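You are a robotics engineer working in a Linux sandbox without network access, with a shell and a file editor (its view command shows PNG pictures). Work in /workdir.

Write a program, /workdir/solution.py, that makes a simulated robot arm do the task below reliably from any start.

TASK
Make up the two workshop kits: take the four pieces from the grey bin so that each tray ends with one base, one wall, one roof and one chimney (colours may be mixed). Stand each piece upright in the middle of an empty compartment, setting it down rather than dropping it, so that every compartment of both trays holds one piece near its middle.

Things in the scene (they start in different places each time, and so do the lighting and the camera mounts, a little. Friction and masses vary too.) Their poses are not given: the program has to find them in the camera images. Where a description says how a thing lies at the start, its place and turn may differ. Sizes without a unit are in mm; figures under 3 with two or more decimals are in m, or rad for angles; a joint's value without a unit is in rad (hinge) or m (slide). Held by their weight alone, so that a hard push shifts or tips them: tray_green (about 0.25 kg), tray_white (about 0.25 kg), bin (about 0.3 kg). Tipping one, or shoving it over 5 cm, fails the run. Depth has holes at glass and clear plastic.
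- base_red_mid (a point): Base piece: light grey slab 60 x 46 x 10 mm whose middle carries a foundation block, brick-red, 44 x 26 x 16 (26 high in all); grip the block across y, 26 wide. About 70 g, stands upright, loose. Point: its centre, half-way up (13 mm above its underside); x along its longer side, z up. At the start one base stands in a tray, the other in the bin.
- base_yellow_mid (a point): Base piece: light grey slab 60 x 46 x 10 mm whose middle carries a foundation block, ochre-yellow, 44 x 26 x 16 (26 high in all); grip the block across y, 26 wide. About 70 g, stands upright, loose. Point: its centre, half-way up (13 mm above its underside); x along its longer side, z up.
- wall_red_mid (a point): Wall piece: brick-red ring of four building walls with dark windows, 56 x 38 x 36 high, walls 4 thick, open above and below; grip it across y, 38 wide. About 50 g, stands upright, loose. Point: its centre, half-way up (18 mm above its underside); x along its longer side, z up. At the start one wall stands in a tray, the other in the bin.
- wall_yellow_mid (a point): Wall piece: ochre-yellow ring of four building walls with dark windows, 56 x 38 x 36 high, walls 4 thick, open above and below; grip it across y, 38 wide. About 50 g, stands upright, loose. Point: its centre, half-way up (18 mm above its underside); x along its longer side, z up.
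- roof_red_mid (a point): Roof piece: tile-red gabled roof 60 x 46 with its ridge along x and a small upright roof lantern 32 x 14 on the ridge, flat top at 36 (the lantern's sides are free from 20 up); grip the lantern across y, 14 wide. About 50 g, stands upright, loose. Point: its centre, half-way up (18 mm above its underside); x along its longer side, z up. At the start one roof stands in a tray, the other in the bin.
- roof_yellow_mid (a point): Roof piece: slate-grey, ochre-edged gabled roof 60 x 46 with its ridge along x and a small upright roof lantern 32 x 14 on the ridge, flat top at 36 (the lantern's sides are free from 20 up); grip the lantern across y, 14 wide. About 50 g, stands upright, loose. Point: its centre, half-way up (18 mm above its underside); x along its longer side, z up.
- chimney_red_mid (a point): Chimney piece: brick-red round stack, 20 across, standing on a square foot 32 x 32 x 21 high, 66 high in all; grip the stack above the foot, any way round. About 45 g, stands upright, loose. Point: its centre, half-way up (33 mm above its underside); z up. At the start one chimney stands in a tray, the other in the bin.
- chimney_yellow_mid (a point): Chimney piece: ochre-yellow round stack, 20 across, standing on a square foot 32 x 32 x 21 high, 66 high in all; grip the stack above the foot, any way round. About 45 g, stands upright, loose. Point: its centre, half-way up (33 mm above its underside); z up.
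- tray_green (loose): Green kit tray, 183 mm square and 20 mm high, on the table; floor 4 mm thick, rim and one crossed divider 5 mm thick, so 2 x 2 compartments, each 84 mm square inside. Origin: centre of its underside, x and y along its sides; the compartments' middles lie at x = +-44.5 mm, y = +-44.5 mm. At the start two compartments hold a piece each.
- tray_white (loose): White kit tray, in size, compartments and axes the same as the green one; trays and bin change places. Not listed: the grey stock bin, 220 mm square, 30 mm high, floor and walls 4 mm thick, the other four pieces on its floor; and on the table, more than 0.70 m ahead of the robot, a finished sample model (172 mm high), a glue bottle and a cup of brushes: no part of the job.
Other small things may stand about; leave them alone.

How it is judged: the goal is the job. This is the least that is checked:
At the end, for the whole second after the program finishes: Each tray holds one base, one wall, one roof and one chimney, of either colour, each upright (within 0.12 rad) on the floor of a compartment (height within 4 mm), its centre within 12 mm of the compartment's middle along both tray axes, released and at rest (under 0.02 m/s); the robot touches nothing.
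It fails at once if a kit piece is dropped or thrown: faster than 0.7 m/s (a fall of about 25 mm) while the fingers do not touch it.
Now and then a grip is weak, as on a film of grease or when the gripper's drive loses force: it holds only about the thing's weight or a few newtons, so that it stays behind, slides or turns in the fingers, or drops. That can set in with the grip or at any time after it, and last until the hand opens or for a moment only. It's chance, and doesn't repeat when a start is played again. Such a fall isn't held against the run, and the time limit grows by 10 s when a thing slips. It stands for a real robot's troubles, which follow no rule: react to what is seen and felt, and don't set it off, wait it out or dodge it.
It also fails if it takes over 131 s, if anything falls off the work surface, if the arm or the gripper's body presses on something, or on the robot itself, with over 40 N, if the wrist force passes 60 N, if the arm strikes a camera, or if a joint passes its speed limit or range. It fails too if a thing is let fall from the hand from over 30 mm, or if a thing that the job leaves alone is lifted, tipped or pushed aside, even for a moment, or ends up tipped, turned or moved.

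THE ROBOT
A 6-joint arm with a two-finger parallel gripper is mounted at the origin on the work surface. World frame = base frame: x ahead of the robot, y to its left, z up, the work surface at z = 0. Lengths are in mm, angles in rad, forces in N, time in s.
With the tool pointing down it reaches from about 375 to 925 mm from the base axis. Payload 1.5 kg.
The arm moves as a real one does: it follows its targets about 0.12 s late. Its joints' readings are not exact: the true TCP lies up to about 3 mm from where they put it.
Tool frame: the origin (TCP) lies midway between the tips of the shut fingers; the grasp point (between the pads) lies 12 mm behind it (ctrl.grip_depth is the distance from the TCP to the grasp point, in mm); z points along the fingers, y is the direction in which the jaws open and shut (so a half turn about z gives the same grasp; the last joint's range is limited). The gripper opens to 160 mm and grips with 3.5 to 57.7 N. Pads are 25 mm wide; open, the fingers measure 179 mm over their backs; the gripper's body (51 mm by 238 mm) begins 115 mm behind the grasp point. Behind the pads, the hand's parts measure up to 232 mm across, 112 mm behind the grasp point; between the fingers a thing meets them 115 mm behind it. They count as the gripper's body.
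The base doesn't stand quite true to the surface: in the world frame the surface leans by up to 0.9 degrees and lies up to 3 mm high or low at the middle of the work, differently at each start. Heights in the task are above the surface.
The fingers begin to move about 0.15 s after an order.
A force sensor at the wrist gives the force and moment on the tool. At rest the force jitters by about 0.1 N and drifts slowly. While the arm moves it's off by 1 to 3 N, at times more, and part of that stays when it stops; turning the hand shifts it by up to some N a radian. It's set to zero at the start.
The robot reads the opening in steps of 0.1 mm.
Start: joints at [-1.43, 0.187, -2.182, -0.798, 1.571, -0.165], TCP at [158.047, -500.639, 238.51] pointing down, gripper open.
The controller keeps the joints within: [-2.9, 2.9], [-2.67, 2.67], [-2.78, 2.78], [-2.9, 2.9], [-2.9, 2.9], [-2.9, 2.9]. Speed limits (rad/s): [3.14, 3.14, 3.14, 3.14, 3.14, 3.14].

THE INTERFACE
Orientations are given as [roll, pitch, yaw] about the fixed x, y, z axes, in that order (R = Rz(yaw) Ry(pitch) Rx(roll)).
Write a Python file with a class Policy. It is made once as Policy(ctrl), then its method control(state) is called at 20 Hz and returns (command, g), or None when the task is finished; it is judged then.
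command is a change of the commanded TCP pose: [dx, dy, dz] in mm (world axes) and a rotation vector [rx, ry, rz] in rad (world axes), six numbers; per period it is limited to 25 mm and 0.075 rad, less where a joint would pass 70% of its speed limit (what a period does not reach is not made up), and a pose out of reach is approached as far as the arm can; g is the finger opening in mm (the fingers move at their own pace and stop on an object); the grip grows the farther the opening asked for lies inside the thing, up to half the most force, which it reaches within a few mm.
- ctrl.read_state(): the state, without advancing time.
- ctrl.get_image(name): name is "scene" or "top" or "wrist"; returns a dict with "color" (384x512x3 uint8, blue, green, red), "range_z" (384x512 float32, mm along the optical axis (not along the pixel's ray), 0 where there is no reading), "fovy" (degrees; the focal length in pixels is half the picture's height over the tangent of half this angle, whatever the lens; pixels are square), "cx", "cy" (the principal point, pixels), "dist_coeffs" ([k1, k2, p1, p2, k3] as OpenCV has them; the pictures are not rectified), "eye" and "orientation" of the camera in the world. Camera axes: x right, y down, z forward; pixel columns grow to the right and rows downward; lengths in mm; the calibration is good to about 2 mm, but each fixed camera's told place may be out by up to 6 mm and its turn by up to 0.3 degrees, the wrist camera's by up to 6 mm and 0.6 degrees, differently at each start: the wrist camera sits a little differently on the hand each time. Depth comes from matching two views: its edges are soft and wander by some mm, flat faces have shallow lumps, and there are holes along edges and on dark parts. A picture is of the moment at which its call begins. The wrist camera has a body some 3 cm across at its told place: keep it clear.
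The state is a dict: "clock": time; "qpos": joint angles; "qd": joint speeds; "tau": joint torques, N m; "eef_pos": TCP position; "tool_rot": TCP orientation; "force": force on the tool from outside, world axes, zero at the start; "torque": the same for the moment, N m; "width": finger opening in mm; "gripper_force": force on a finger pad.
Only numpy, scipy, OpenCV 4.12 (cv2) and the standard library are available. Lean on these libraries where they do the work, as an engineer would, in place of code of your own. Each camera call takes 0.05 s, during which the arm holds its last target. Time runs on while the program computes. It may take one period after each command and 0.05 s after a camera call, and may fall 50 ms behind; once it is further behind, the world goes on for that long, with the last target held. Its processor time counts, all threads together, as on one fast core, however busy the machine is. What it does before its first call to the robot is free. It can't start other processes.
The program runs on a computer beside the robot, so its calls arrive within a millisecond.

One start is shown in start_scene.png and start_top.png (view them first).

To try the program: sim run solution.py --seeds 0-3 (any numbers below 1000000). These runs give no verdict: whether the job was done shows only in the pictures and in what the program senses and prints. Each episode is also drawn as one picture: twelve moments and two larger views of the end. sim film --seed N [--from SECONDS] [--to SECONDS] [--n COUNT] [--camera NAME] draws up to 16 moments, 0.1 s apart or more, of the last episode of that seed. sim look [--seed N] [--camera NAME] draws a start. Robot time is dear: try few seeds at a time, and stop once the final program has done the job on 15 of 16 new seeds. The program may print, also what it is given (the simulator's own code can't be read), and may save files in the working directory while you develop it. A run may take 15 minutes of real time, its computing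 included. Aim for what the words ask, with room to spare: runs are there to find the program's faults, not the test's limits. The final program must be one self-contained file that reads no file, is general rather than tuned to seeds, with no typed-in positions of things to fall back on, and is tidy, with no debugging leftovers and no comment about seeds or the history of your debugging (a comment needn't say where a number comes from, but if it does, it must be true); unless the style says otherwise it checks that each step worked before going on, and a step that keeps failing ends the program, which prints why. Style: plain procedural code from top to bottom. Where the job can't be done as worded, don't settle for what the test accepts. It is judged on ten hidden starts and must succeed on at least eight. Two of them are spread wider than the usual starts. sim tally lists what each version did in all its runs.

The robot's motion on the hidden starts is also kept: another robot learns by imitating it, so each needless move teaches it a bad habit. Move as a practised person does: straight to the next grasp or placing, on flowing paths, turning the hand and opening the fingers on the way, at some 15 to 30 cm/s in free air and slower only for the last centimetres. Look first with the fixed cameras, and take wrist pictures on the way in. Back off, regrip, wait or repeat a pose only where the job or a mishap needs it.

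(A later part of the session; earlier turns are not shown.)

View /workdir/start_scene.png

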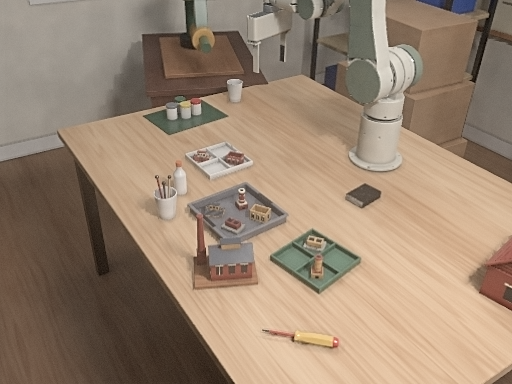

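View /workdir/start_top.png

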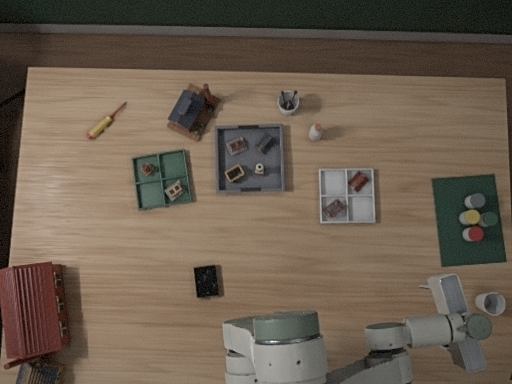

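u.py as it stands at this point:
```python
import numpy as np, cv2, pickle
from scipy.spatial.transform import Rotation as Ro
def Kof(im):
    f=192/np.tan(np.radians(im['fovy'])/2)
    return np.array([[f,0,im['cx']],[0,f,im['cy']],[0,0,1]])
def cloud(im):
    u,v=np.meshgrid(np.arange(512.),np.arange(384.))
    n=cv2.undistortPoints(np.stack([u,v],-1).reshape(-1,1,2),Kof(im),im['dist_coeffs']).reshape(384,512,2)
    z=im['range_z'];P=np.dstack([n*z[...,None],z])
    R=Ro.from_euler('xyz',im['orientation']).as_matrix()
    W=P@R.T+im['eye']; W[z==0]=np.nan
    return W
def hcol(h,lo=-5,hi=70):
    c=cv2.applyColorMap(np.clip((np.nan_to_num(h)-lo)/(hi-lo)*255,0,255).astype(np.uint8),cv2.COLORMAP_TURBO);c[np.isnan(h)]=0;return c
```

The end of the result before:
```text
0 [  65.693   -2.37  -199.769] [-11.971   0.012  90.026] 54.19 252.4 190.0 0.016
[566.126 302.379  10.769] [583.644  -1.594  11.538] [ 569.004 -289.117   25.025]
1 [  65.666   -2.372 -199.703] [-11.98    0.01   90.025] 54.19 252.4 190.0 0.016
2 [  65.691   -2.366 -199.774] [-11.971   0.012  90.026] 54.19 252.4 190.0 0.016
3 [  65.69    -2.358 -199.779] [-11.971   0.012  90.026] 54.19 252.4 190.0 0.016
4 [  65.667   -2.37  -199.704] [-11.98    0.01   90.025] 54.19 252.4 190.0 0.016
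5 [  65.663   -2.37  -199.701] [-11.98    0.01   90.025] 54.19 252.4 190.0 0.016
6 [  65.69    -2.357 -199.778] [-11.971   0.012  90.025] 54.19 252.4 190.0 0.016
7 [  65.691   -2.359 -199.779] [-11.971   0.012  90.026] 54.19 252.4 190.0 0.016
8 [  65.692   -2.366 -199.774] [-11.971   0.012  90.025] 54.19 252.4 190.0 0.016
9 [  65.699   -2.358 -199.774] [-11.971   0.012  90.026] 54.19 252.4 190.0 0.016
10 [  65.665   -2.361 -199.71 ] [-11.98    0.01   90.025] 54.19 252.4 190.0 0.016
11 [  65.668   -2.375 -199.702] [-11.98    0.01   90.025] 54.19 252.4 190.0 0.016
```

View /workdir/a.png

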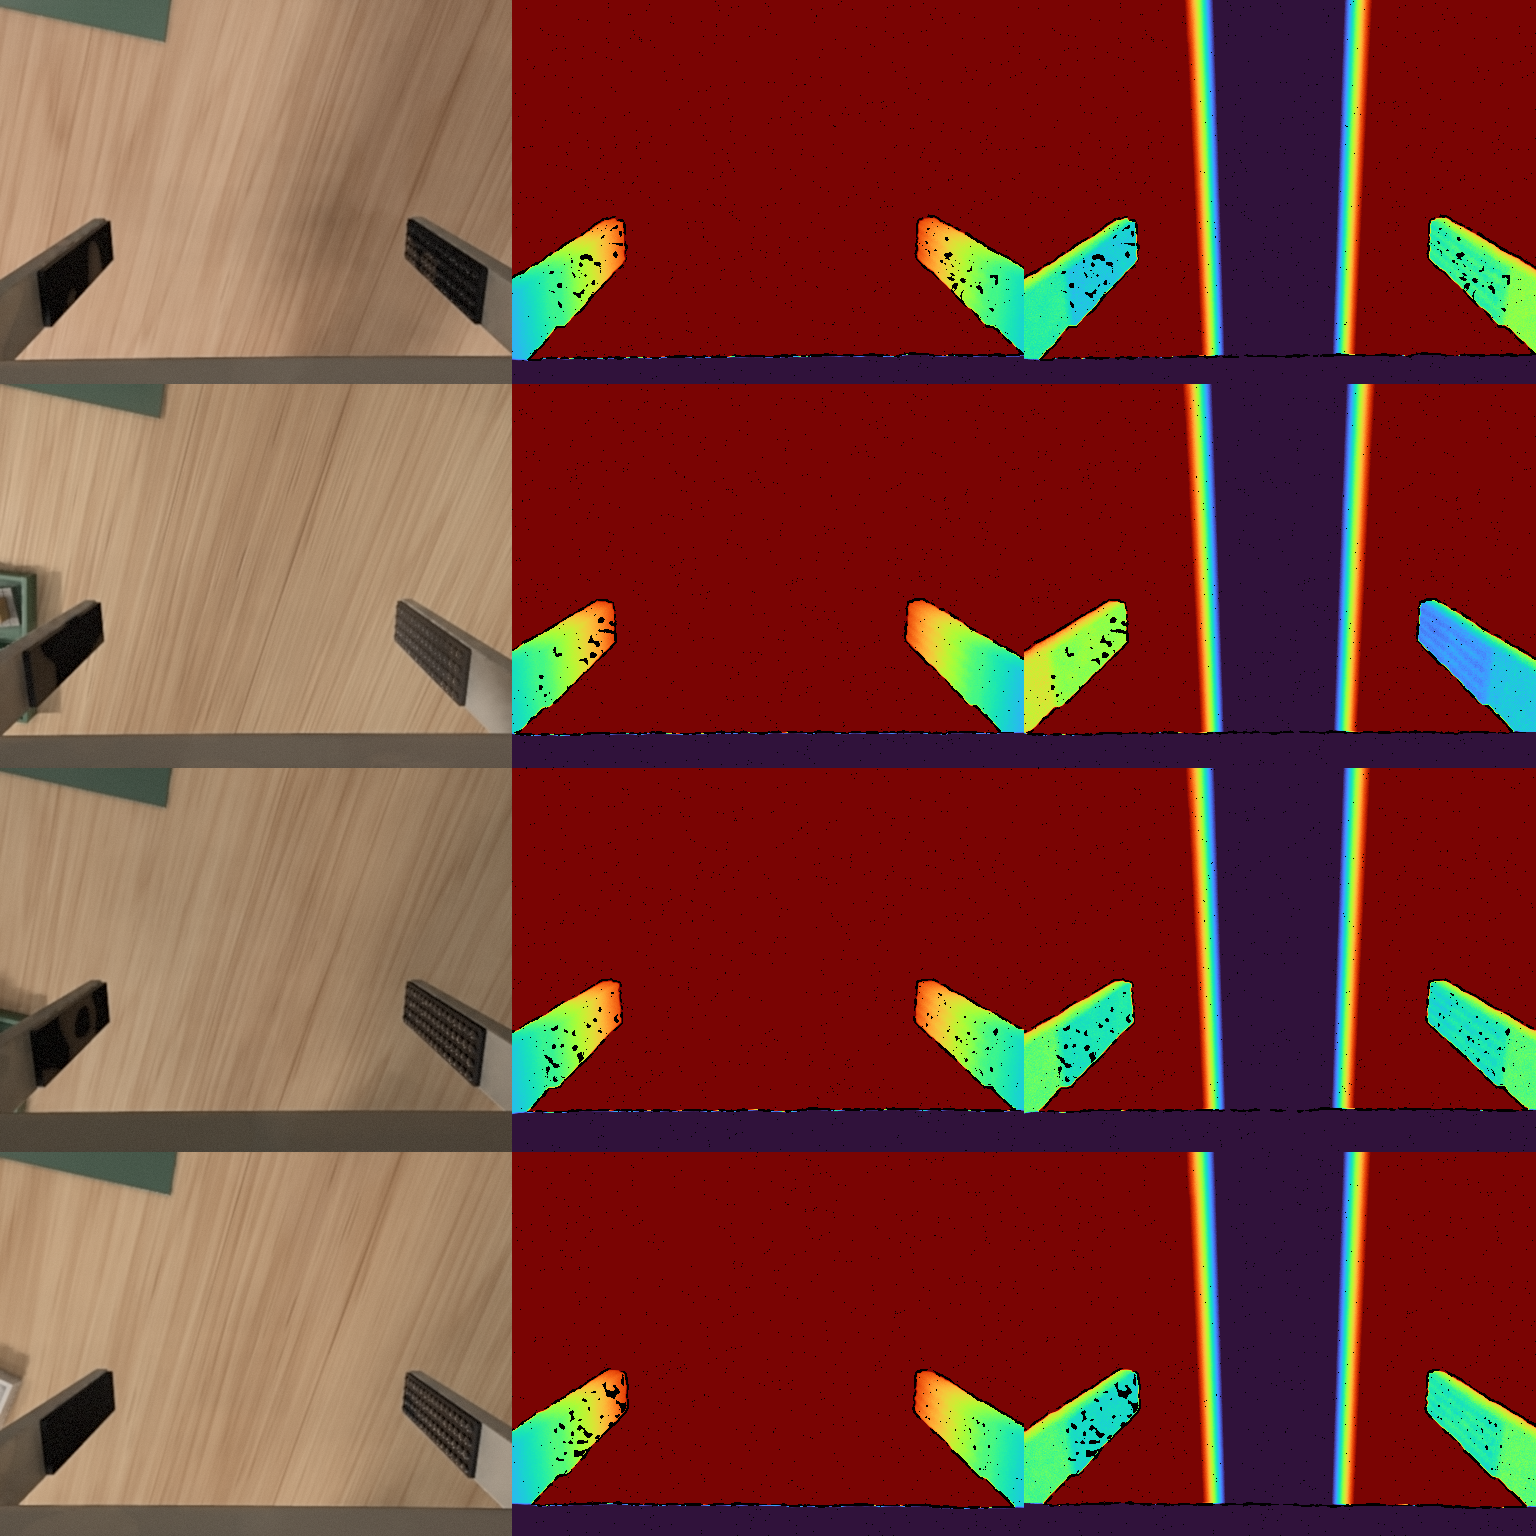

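```bash
cd /workdir; cat > v3.py <<'E'
from u import *
np.set_printoptions(precision=2,suppress=True)
t=[]
for k in range(12):
    st,im=pickle.load(open(f'd/s{k}.pkl','rb'))
    w=im['wrist'];Rt=Ro.from_euler('xyz',st['tool_rot'])
    P=Rt.inv().apply((cloud(w)-st['eef_pos']).reshape(-1,3))
    P=P[P[:,2]<30]
    o=[]
    for s in(1,-1):
        F=P[(s*P[:,1]>60)&(P[:,2]>-50)]
        m=(F[:,2]<-10)
        o+=[*np.percentile(F[m,0],[1,99]),np.median(F[m,1]),np.percentile(F[:,2],99.5)]
    B=P[(abs(P[:,1])<30)&(P[:,2]<-90)]
    print(k,np.array(o),np.median(B[:,0]),np.percentile(B[:,2],[1,98]))
    if k<3:
        I=np.full((700,1500,3),255,np.uint8)
        for p in P:
            a=int(600+p[2]*3.5)
            if 0<=a<700:
                b=int(450+p[1]*3.5); 
                if 0<=b<900:I[a,b]=0
                b=int(1150+p[0]*3.5)
                if 900<b<1500:I[a,b]=(255,0,0) if p[1]>0 else (0,0,255)
        I[600,::4]=(0,160,0);I[::4,1150]=(0,160,0);I[::4,[170,730]]=(0,160,0)
        t.append(I[50:650])
cv2.imwrite('a.png',np.vstack(t[:2]))
E
python3 v3.py
cat > probe2.py <<'E'
import numpy as np, pickle
from scipy.spatial.transform import Rotation as Ro
def script(c):
    st=c.read_state(); p=st['eef_pos'].copy(); R=Ro.from_euler('xyz',st['tool_rot'])
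    log=[];ims=[]
    for tgt,yaw,g,T in [((569,-289,110),-.4,60,2.5),((583,0,110),0,60,2),((566,302,150),.3,60,2),((566,302,90),.3,50,1),((566,302,90),-.8,30,1.5),((566,302,80),1.5,100,2.5)]:
        R1=Ro.from_euler('xyz',[np.pi,0,yaw]); d=np.r_[tgt-p,(R1*R.inv()).as_rotvec()]; n=int(T*20); s0=0
        for i in range(n+8):
            u=min(1,(i+1)/n); s=u*u*(3-2*u)
            st=c.read_state(); log.append((st,p+d[:3]*s0))
            if i==n*3//4: ims.append((st,c.get_image('wrist')))
            yield d*(s-s0),g
            s0=s
        p=np.array(tgt,float);R=R1
        ims.append((c.read_state(),c.get_image('wrist')))
    ims.append((c.read_state(),c.get_image('top')));ims.append((c.read_state(),c.get_image('top')))
    pickle.dump((log,ims),open('d/p2.pkl','wb'))
class Policy:
    def __init__(s,c): s.g=script(c)
    def control(s,st): return next(s.g,None)
E
sim run probe2.py --seeds 0
cat > v4.py <<'E'
from u import *
np.set_printoptions(precision=2,suppress=True,linewidth=200)
log,ims=pickle.load(open('d/p2.pkl','rb'))
for st,p in log[::4]: print(round(st['clock'],2),p,st['eef_pos']-p,st['force'],st['width'],st['tool_rot'])
t=[np.hstack([im['color'],hcol(cloud(im)[...,2])]) for st,im in ims]
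cv2.imwrite('b.png',np.vstack([np.hstack([t[a],t[b]]) for a,b in((0,1),(3,5),(7,9),(10,11))]))
d=ims[-1][1]['range_z']-ims[-2][1]['range_z'];print(np.median(abs(d[200:250,200:300]))*1.48/1.41)
E
python3 v4.py
```

View /workdir/a.png

View /workdir/b.png

```text
0 [-25.68   9.88  81.62  22.15 -27.06   9.33 -78.73  22.81] 21.232818067245532 [-145.65 -130.43]
1 [-21.44  10.61  75.92  20.43 -23.81  10.16 -84.65  16.55] 22.125489353798308 [-146.62 -133.38]
2 [-15.21  12.87  80.04  21.07 -28.15  13.03 -80.5   24.12] 24.781584680046027 [-149.93 -136.84]
3 [-21.23   8.11  80.9   21.12 -24.15   9.14 -79.51  22.11] 20.02000337313936 [-144.16 -130.31]
4 [-19.7   14.48  80.16  19.73 -17.1   13.62 -80.71  22.59] 26.043479637181576 [-151.44 -131.93]
5 [-13.6   16.42  81.55  22.69 -15.53  17.58 -79.27  15.64] 28.72987394804438 [-154.7  -134.45]
6 [-27.56  11.18  77.89  22.35 -22.86  11.8  -82.28  23.82] 23.03043703865846 [-147.81 -133.64]
7 [-17.2   12.85  78.46  19.72 -24.72  11.96 -82.2   21.99] 24.556368331753408 [-149.68 -135.86]
8 [-24.81  12.91  81.66  19.42 -20.35  12.21 -78.7   18.14] 24.192926483151854 [-149.24 -136.1 ]
9 [-20.28  12.76  82.93  19.62 -16.73  12.73 -78.46  17.67] 23.57897700540354 [-148.37 -135.84]
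10 [-37.09   7.66  82.12  19.46 -26.69   8.24 -78.84  23.07] 19.7406912849837 [-143.72 -127.52]
11 [-27.4    9.59  76.41  22.08 -27.64   9.22 -84.79  24.34] 20.971586045944782 [-145.19 -132.24]
seed 0: ran (15.9 s)
  peaks (forces smoothed over 0.04 s; joint_speed as a share of its limit): {'wrist_N': 2.76, 'joint_speed': 0.44}
seed 0 drawn, picture: /workdir/pics/film_13_0.png
1 run
0.0 [ 157.85 -498.99  237.26] [0. 0. 0.] [0. 0. 0.] 160.00799999999998 [-3.14  0.01 -1.26]
0.2 [ 165.32 -495.17  234.95] [-6.   -4.1   2.79] [-1.21 -0.06 -0.28] 155.601 [-3.14  0.   -1.26]
0.4 [ 186.06 -484.58  228.53] [-12.56  -8.13   5.6 ] [-1.03 -0.17  0.42] 117.972 [ 3.14 -0.   -1.23]
0.6 [ 217.53 -468.51  218.79] [-17.68 -10.83   6.91] [-1.08 -0.42  0.1 ] 77.405 [ 3.14 -0.   -1.18]
0.8 [ 257.21 -448.24  206.5 ] [-21.83 -13.     8.23] [-1.04  0.1  -0.33] 60.342 [-3.14 -0.   -1.1 ]
1.0 [ 302.57 -425.07  192.46] [-24.67 -14.51   9.12] [-0.62  0.11 -0.58] 60.003 [-3.14 -0.   -1.01]
1.2 [ 351.1  -400.29  177.44] [-26.64 -14.26   8.68] [ 0.02  0.92 -0.74] 60.003 [-3.14  0.   -0.91]
1.4 [ 400.25 -375.18  162.23] [-26.79 -14.39   8.61] [-0.7   1.11 -0.44] 60.003 [-3.14 -0.   -0.81]
1.6 [ 447.51 -351.05  147.6 ] [-25.59 -13.56   7.87] [-0.66  0.83 -0.07] 60.003 [-3.14 -0.   -0.71]
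1.8 [ 490.35 -329.17  134.34] [-23.   -11.95   6.63] [-1.2   0.28 -0.38] 60.003 [-3.14 -0.   -0.61]
2.05 [ 526.24 -310.84  123.23] [-18.52 -10.54   5.49] [-1.37 -1.74  0.37] 60.003 [ 3.14 -0.   -0.53]
2.25 [ 552.66 -297.35  115.06] [-13.03  -8.46   5.06] [-0.51  0.1   0.21] 60.003 [ 3.14 -0.01 -0.46]
2.45 [ 567.08 -289.98  110.59] [-6.38 -4.7   2.82] [-0.77  0.55 -0.43] 60.003 [ 3.14 -0.01 -0.42]
2.65 [ 569. -289.  110.] [-0.28 -1.73  1.19] [-0.5   0.04 -0.37] 60.003 [ 3.14 -0.01 -0.4 ]
2.85 [ 569. -289.  110.] [-0.14 -1.8   1.25] [-1.27 -0.26 -0.3 ] 60.003 [ 3.14 -0.01 -0.4 ]
3.1 [ 569.1 -286.9  110. ] [-0.08 -4.05  1.41] [-0.94 -0.2  -0.17] 60.003 [ 3.14 -0.01 -0.4 ]
3.3 [ 569.85 -271.44  110.  ] [ -0.42 -11.93   0.69] [-1.23 -0.93 -0.62] 60.003 [ 3.14 -0.   -0.39]
3.5 [ 571.19 -243.84  110.  ] [ -0.53 -17.58   1.16] [-0.79 -0.32 -0.51] 60.003 [ 3.14 -0.01 -0.36]
3.7 [ 572.94 -207.57  110.  ] [ -0.6  -21.69   1.41] [-1.21 -0.88  0.06] 60.003 [ 3.14 -0.01 -0.31]
3.9 [ 574.95 -166.1   110.  ] [ -0.66 -24.14   1.46] [-1.12 -0.9  -0.86] 60.003 [ 3.14 -0.01 -0.26]
4.1 [ 577.05 -122.9   110.  ] [ -0.64 -24.69   1.59] [-1.12 -0.97 -0.11] 60.003 [ 3.14 -0.01 -0.2 ]
4.3 [579.06 -81.43 110.  ] [ -0.55 -23.27   1.69] [-1.04 -0.6   0.01] 60.003 [ 3.14 -0.01 -0.14]
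4.5 [580.81 -45.16 110.  ] [ -0.42 -19.92   1.75] [-1.3  -0.35 -0.49] 60.003 [ 3.14 -0.01 -0.09]
4.75 [582.15 -17.56 110.  ] [ -0.17 -15.71   1.71] [-1.62 -0.93  0.29] 60.003 [ 3.14 -0.01 -0.04]
4.95 [582.9  -2.1 110. ] [-0.07 -8.52  1.7 ] [-1.13  0.05 -0.12] 60.003 [ 3.14 -0.01 -0.01]
5.15 [583.   0. 110.] [ 0.06 -1.93  1.58] [-1.82 -0.35 -0.34] 60.003 [ 3.14 -0.01 -0.  ]
5.35 [583.   0. 110.] [ 0.18 -1.94  1.36] [-1.43 -0.38  0.13] 60.003 [ 3.14 -0.01 -0.  ]
5.6 [582.88   2.19 110.29] [ 0.31 -4.16  0.99] [-1.63 -1.05 -0.14] 60.003 [ 3.14 -0.01 -0.  ]
5.8 [581.97  18.35 112.43] [  0.7  -12.47  -0.87] [-1.4  -1.22 -0.45] 60.003 [ 3.14 -0.    0.01]
6.0 [580.34  47.19 116.25] [  1.56 -18.32  -0.89] [-0.68 -0.6   0.15] 60.003 [ 3.14 -0.01  0.03]
6.2 [578.21  85.09 121.27] [  0.39 -22.42  -2.19] [-1.59 -1.01 -0.02] 60.003 [ 3.14 -0.    0.06]
6.4 [575.77 128.43 127.01] [  0.61 -24.98  -2.39] [-1.76 -0.91 -0.55] 60.003 [ 3.14 -0.    0.1 ]
6.6 [573.23 173.57 132.99] [  0.44 -25.54  -2.55] [-1.83 -1.38 -0.27] 60.003 [ 3.14 -0.    0.15]
6.8 [570.79 216.91 138.73] [  0.1  -24.12  -2.27] [-1.88 -0.97 -0.53] 60.003 [ 3.14 -0.    0.19]
7.0 [568.66 254.81 143.75] [ -0.   -20.58  -1.15] [-1.61 -0.54  0.1 ] 60.003 [-3.14 -0.01  0.24]
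7.25 [567.03 283.65 147.57] [ -0.1  -16.64  -1.33] [-2.16 -0.83 -1.22] 60.003 [ 3.14 -0.    0.27]
7.45 [566.12 299.81 149.71] [ 0.5  -8.8   0.28] [-1.61 -0.05 -0.08] 60.003 [ 3.14 -0.01  0.29]
7.65 [566. 302. 150.] [ 0.03 -1.99  1.03] [-1.51 -0.57 -0.06] 60.003 [ 3.14 -0.01  0.3 ]
7.85 [566. 302. 150.] [-0.04 -2.01  0.95] [-1.41 -0.78 -0.28] 60.003 [ 3.14 -0.01  0.3 ]
8.1 [566.   302.   148.32] [ 0.27 -2.    2.81] [-1.21 -0.71  0.11] 60.003 [ 3.14 -0.01  0.3 ]
8.3 [566.   302.   137.04] [ 1.52 -1.37  9.54] [-1.16 -0.97  0.75] 50.736999999999995 [ 3.14 -0.01  0.3 ]
8.5 [566. 302. 120.] [ 0.21 -1.71 10.42] [-1.45 -0.63  0.03] 50.059 [ 3.14 -0.01  0.3 ]
8.7 [566.   302.   102.96] [ 0.07 -1.74  9.6 ] [-1.57 -1.19  0.13] 49.946 [ 3.14 -0.    0.3 ]
8.95 [566.   302.    91.68] [ 0.42 -1.47  6.26] [-2.12 -0.95  0.55] 49.946 [ 3.14 -0.01  0.3 ]
9.15 [566. 302.  90.] [-0.32 -1.81  0.94] [-1.6  -0.88 -0.59] 49.946 [ 3.14 -0.    0.3 ]
9.35 [566. 302.  90.] [ 0.17 -1.66  1.22] [-1.44 -0.95 -0.21] 49.946 [ 3.14 -0.01  0.3 ]
9.6 [566. 302.  90.] [ 0.31 -1.58  1.38] [-1.36 -1.07  0.26] 49.946 [ 3.14 -0.01  0.3 ]
9.8 [566. 302.  90.] [ 0.33 -1.56  1.4 ] [-1.41 -0.7   0.17] 32.657 [ 3.14 -0.01  0.25]
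10.0 [566. 302.  90.] [ 0.28 -1.55  1.39] [-1.56 -0.29 -0.37] 30.057999999999996 [ 3.14 -0.01  0.11]
10.2 [566. 302.  90.] [ 0.01 -1.65  1.18] [-1.72 -0.23 -0.46] 29.945 [ 3.14 -0.01 -0.08]
10.4 [566. 302.  90.] [-0.22 -1.73  0.99] [-1.37  0.11  0.15] 29.945 [ 3.14 -0.01 -0.29]
10.6 [566. 302.  90.] [-0.23 -1.73  0.93] [-0.61 -0.33  0.18] 29.945 [ 3.14 -0.01 -0.5 ]
10.85 [566. 302.  90.] [-0.27 -1.74  0.85] [-1.05 -0.15 -0.3 ] 29.945 [ 3.14 -0.01 -0.68]
11.05 [566. 302.  90.] [-0.27 -1.74  0.82] [-0.32  0.12 -0.05] 29.945 [ 3.14 -0.01 -0.78]
11.25 [566. 302.  90.] [-0.08 -1.72  0.91] [-0.81 -0.03 -0.24] 29.945 [ 3.14 -0.01 -0.8 ]
11.5 [566. 302.  90.] [ 0.05 -1.69  1.  ] [-1.02  0.1  -0.48] 29.945 [ 3.14 -0.01 -0.8 ]
11.7 [566.   302.    89.82] [ 0.15 -1.66  1.35] [-0.81 -0.13 -0.14] 34.352000000000004 [ 3.14 -0.01 -0.79]
11.9 [566.   302.    89.31] [ 0.15 -1.66  1.85] [-0.34 -0.2  -0.25] 71.98100000000001 [ 3.14 -0.01 -0.71]
12.1 [566.   302.    88.55] [ 0.87 -1.39  2.93] [-1.   -0.15 -0.32] 98.988 [ 3.14 -0.01 -0.57]
12.3 [566.   302.    87.58] [ 0.99 -1.27  3.14] [-1.41  0.03 -0.37] 100.005 [ 3.14 -0.01 -0.37]
12.5 [566.   302.    86.48] [ 0.86 -1.02  3.19] [-1.32  0.16 -0.11] 100.005 [ 3.14 -0.01 -0.13]
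12.7 [566.  302.   85.3] [ 0.7  -0.69  3.22] [-1.55 -1.22 -0.  ] 100.005 [ 3.14 -0.01  0.13]
12.9 [566.  302.   84.1] [ 0.51 -0.32  3.22] [-1.78 -0.96 -0.32] 100.005 [ 3.14 -0.01  0.41]
13.1 [566.   302.    82.95] [ 0.53 -0.34  3.18] [-1.37 -0.85 -0.44] 100.005 [ 3.14 -0.01  0.68]
13.3 [566.   302.    81.91] [ 0.51 -0.36  3.09] [-1.06 -1.84 -0.44] 100.005 [ 3.14 -0.01  0.93]
13.55 [566.   302.    81.04] [ 0.38 -0.4   2.88] [-1.37 -1.63 -0.  ] 100.005 [ 3.14 -0.01  1.16]
13.75 [566.  302.   80.4] [ 0.12 -0.51  2.58] [-1.15 -1.89  0.13] 100.005 [ 3.14 -0.01  1.33]
13.95 [566.   302.    80.05] [-0.08 -0.59  2.27] [-1.79 -2.14  0.21] 100.005 [ 3.14 -0.01  1.45]
14.15 [566. 302.  80.] [ 0.04 -0.7   2.01] [-1.1  -1.78  0.05] 100.005 [ 3.14 -0.01  1.5 ]
14.35 [566. 302.  80.] [ 0.33 -1.33  1.58] [-1.01 -2.28  0.1 ] 100.005 [ 3.14 -0.01  1.5 ]
4.364767
```

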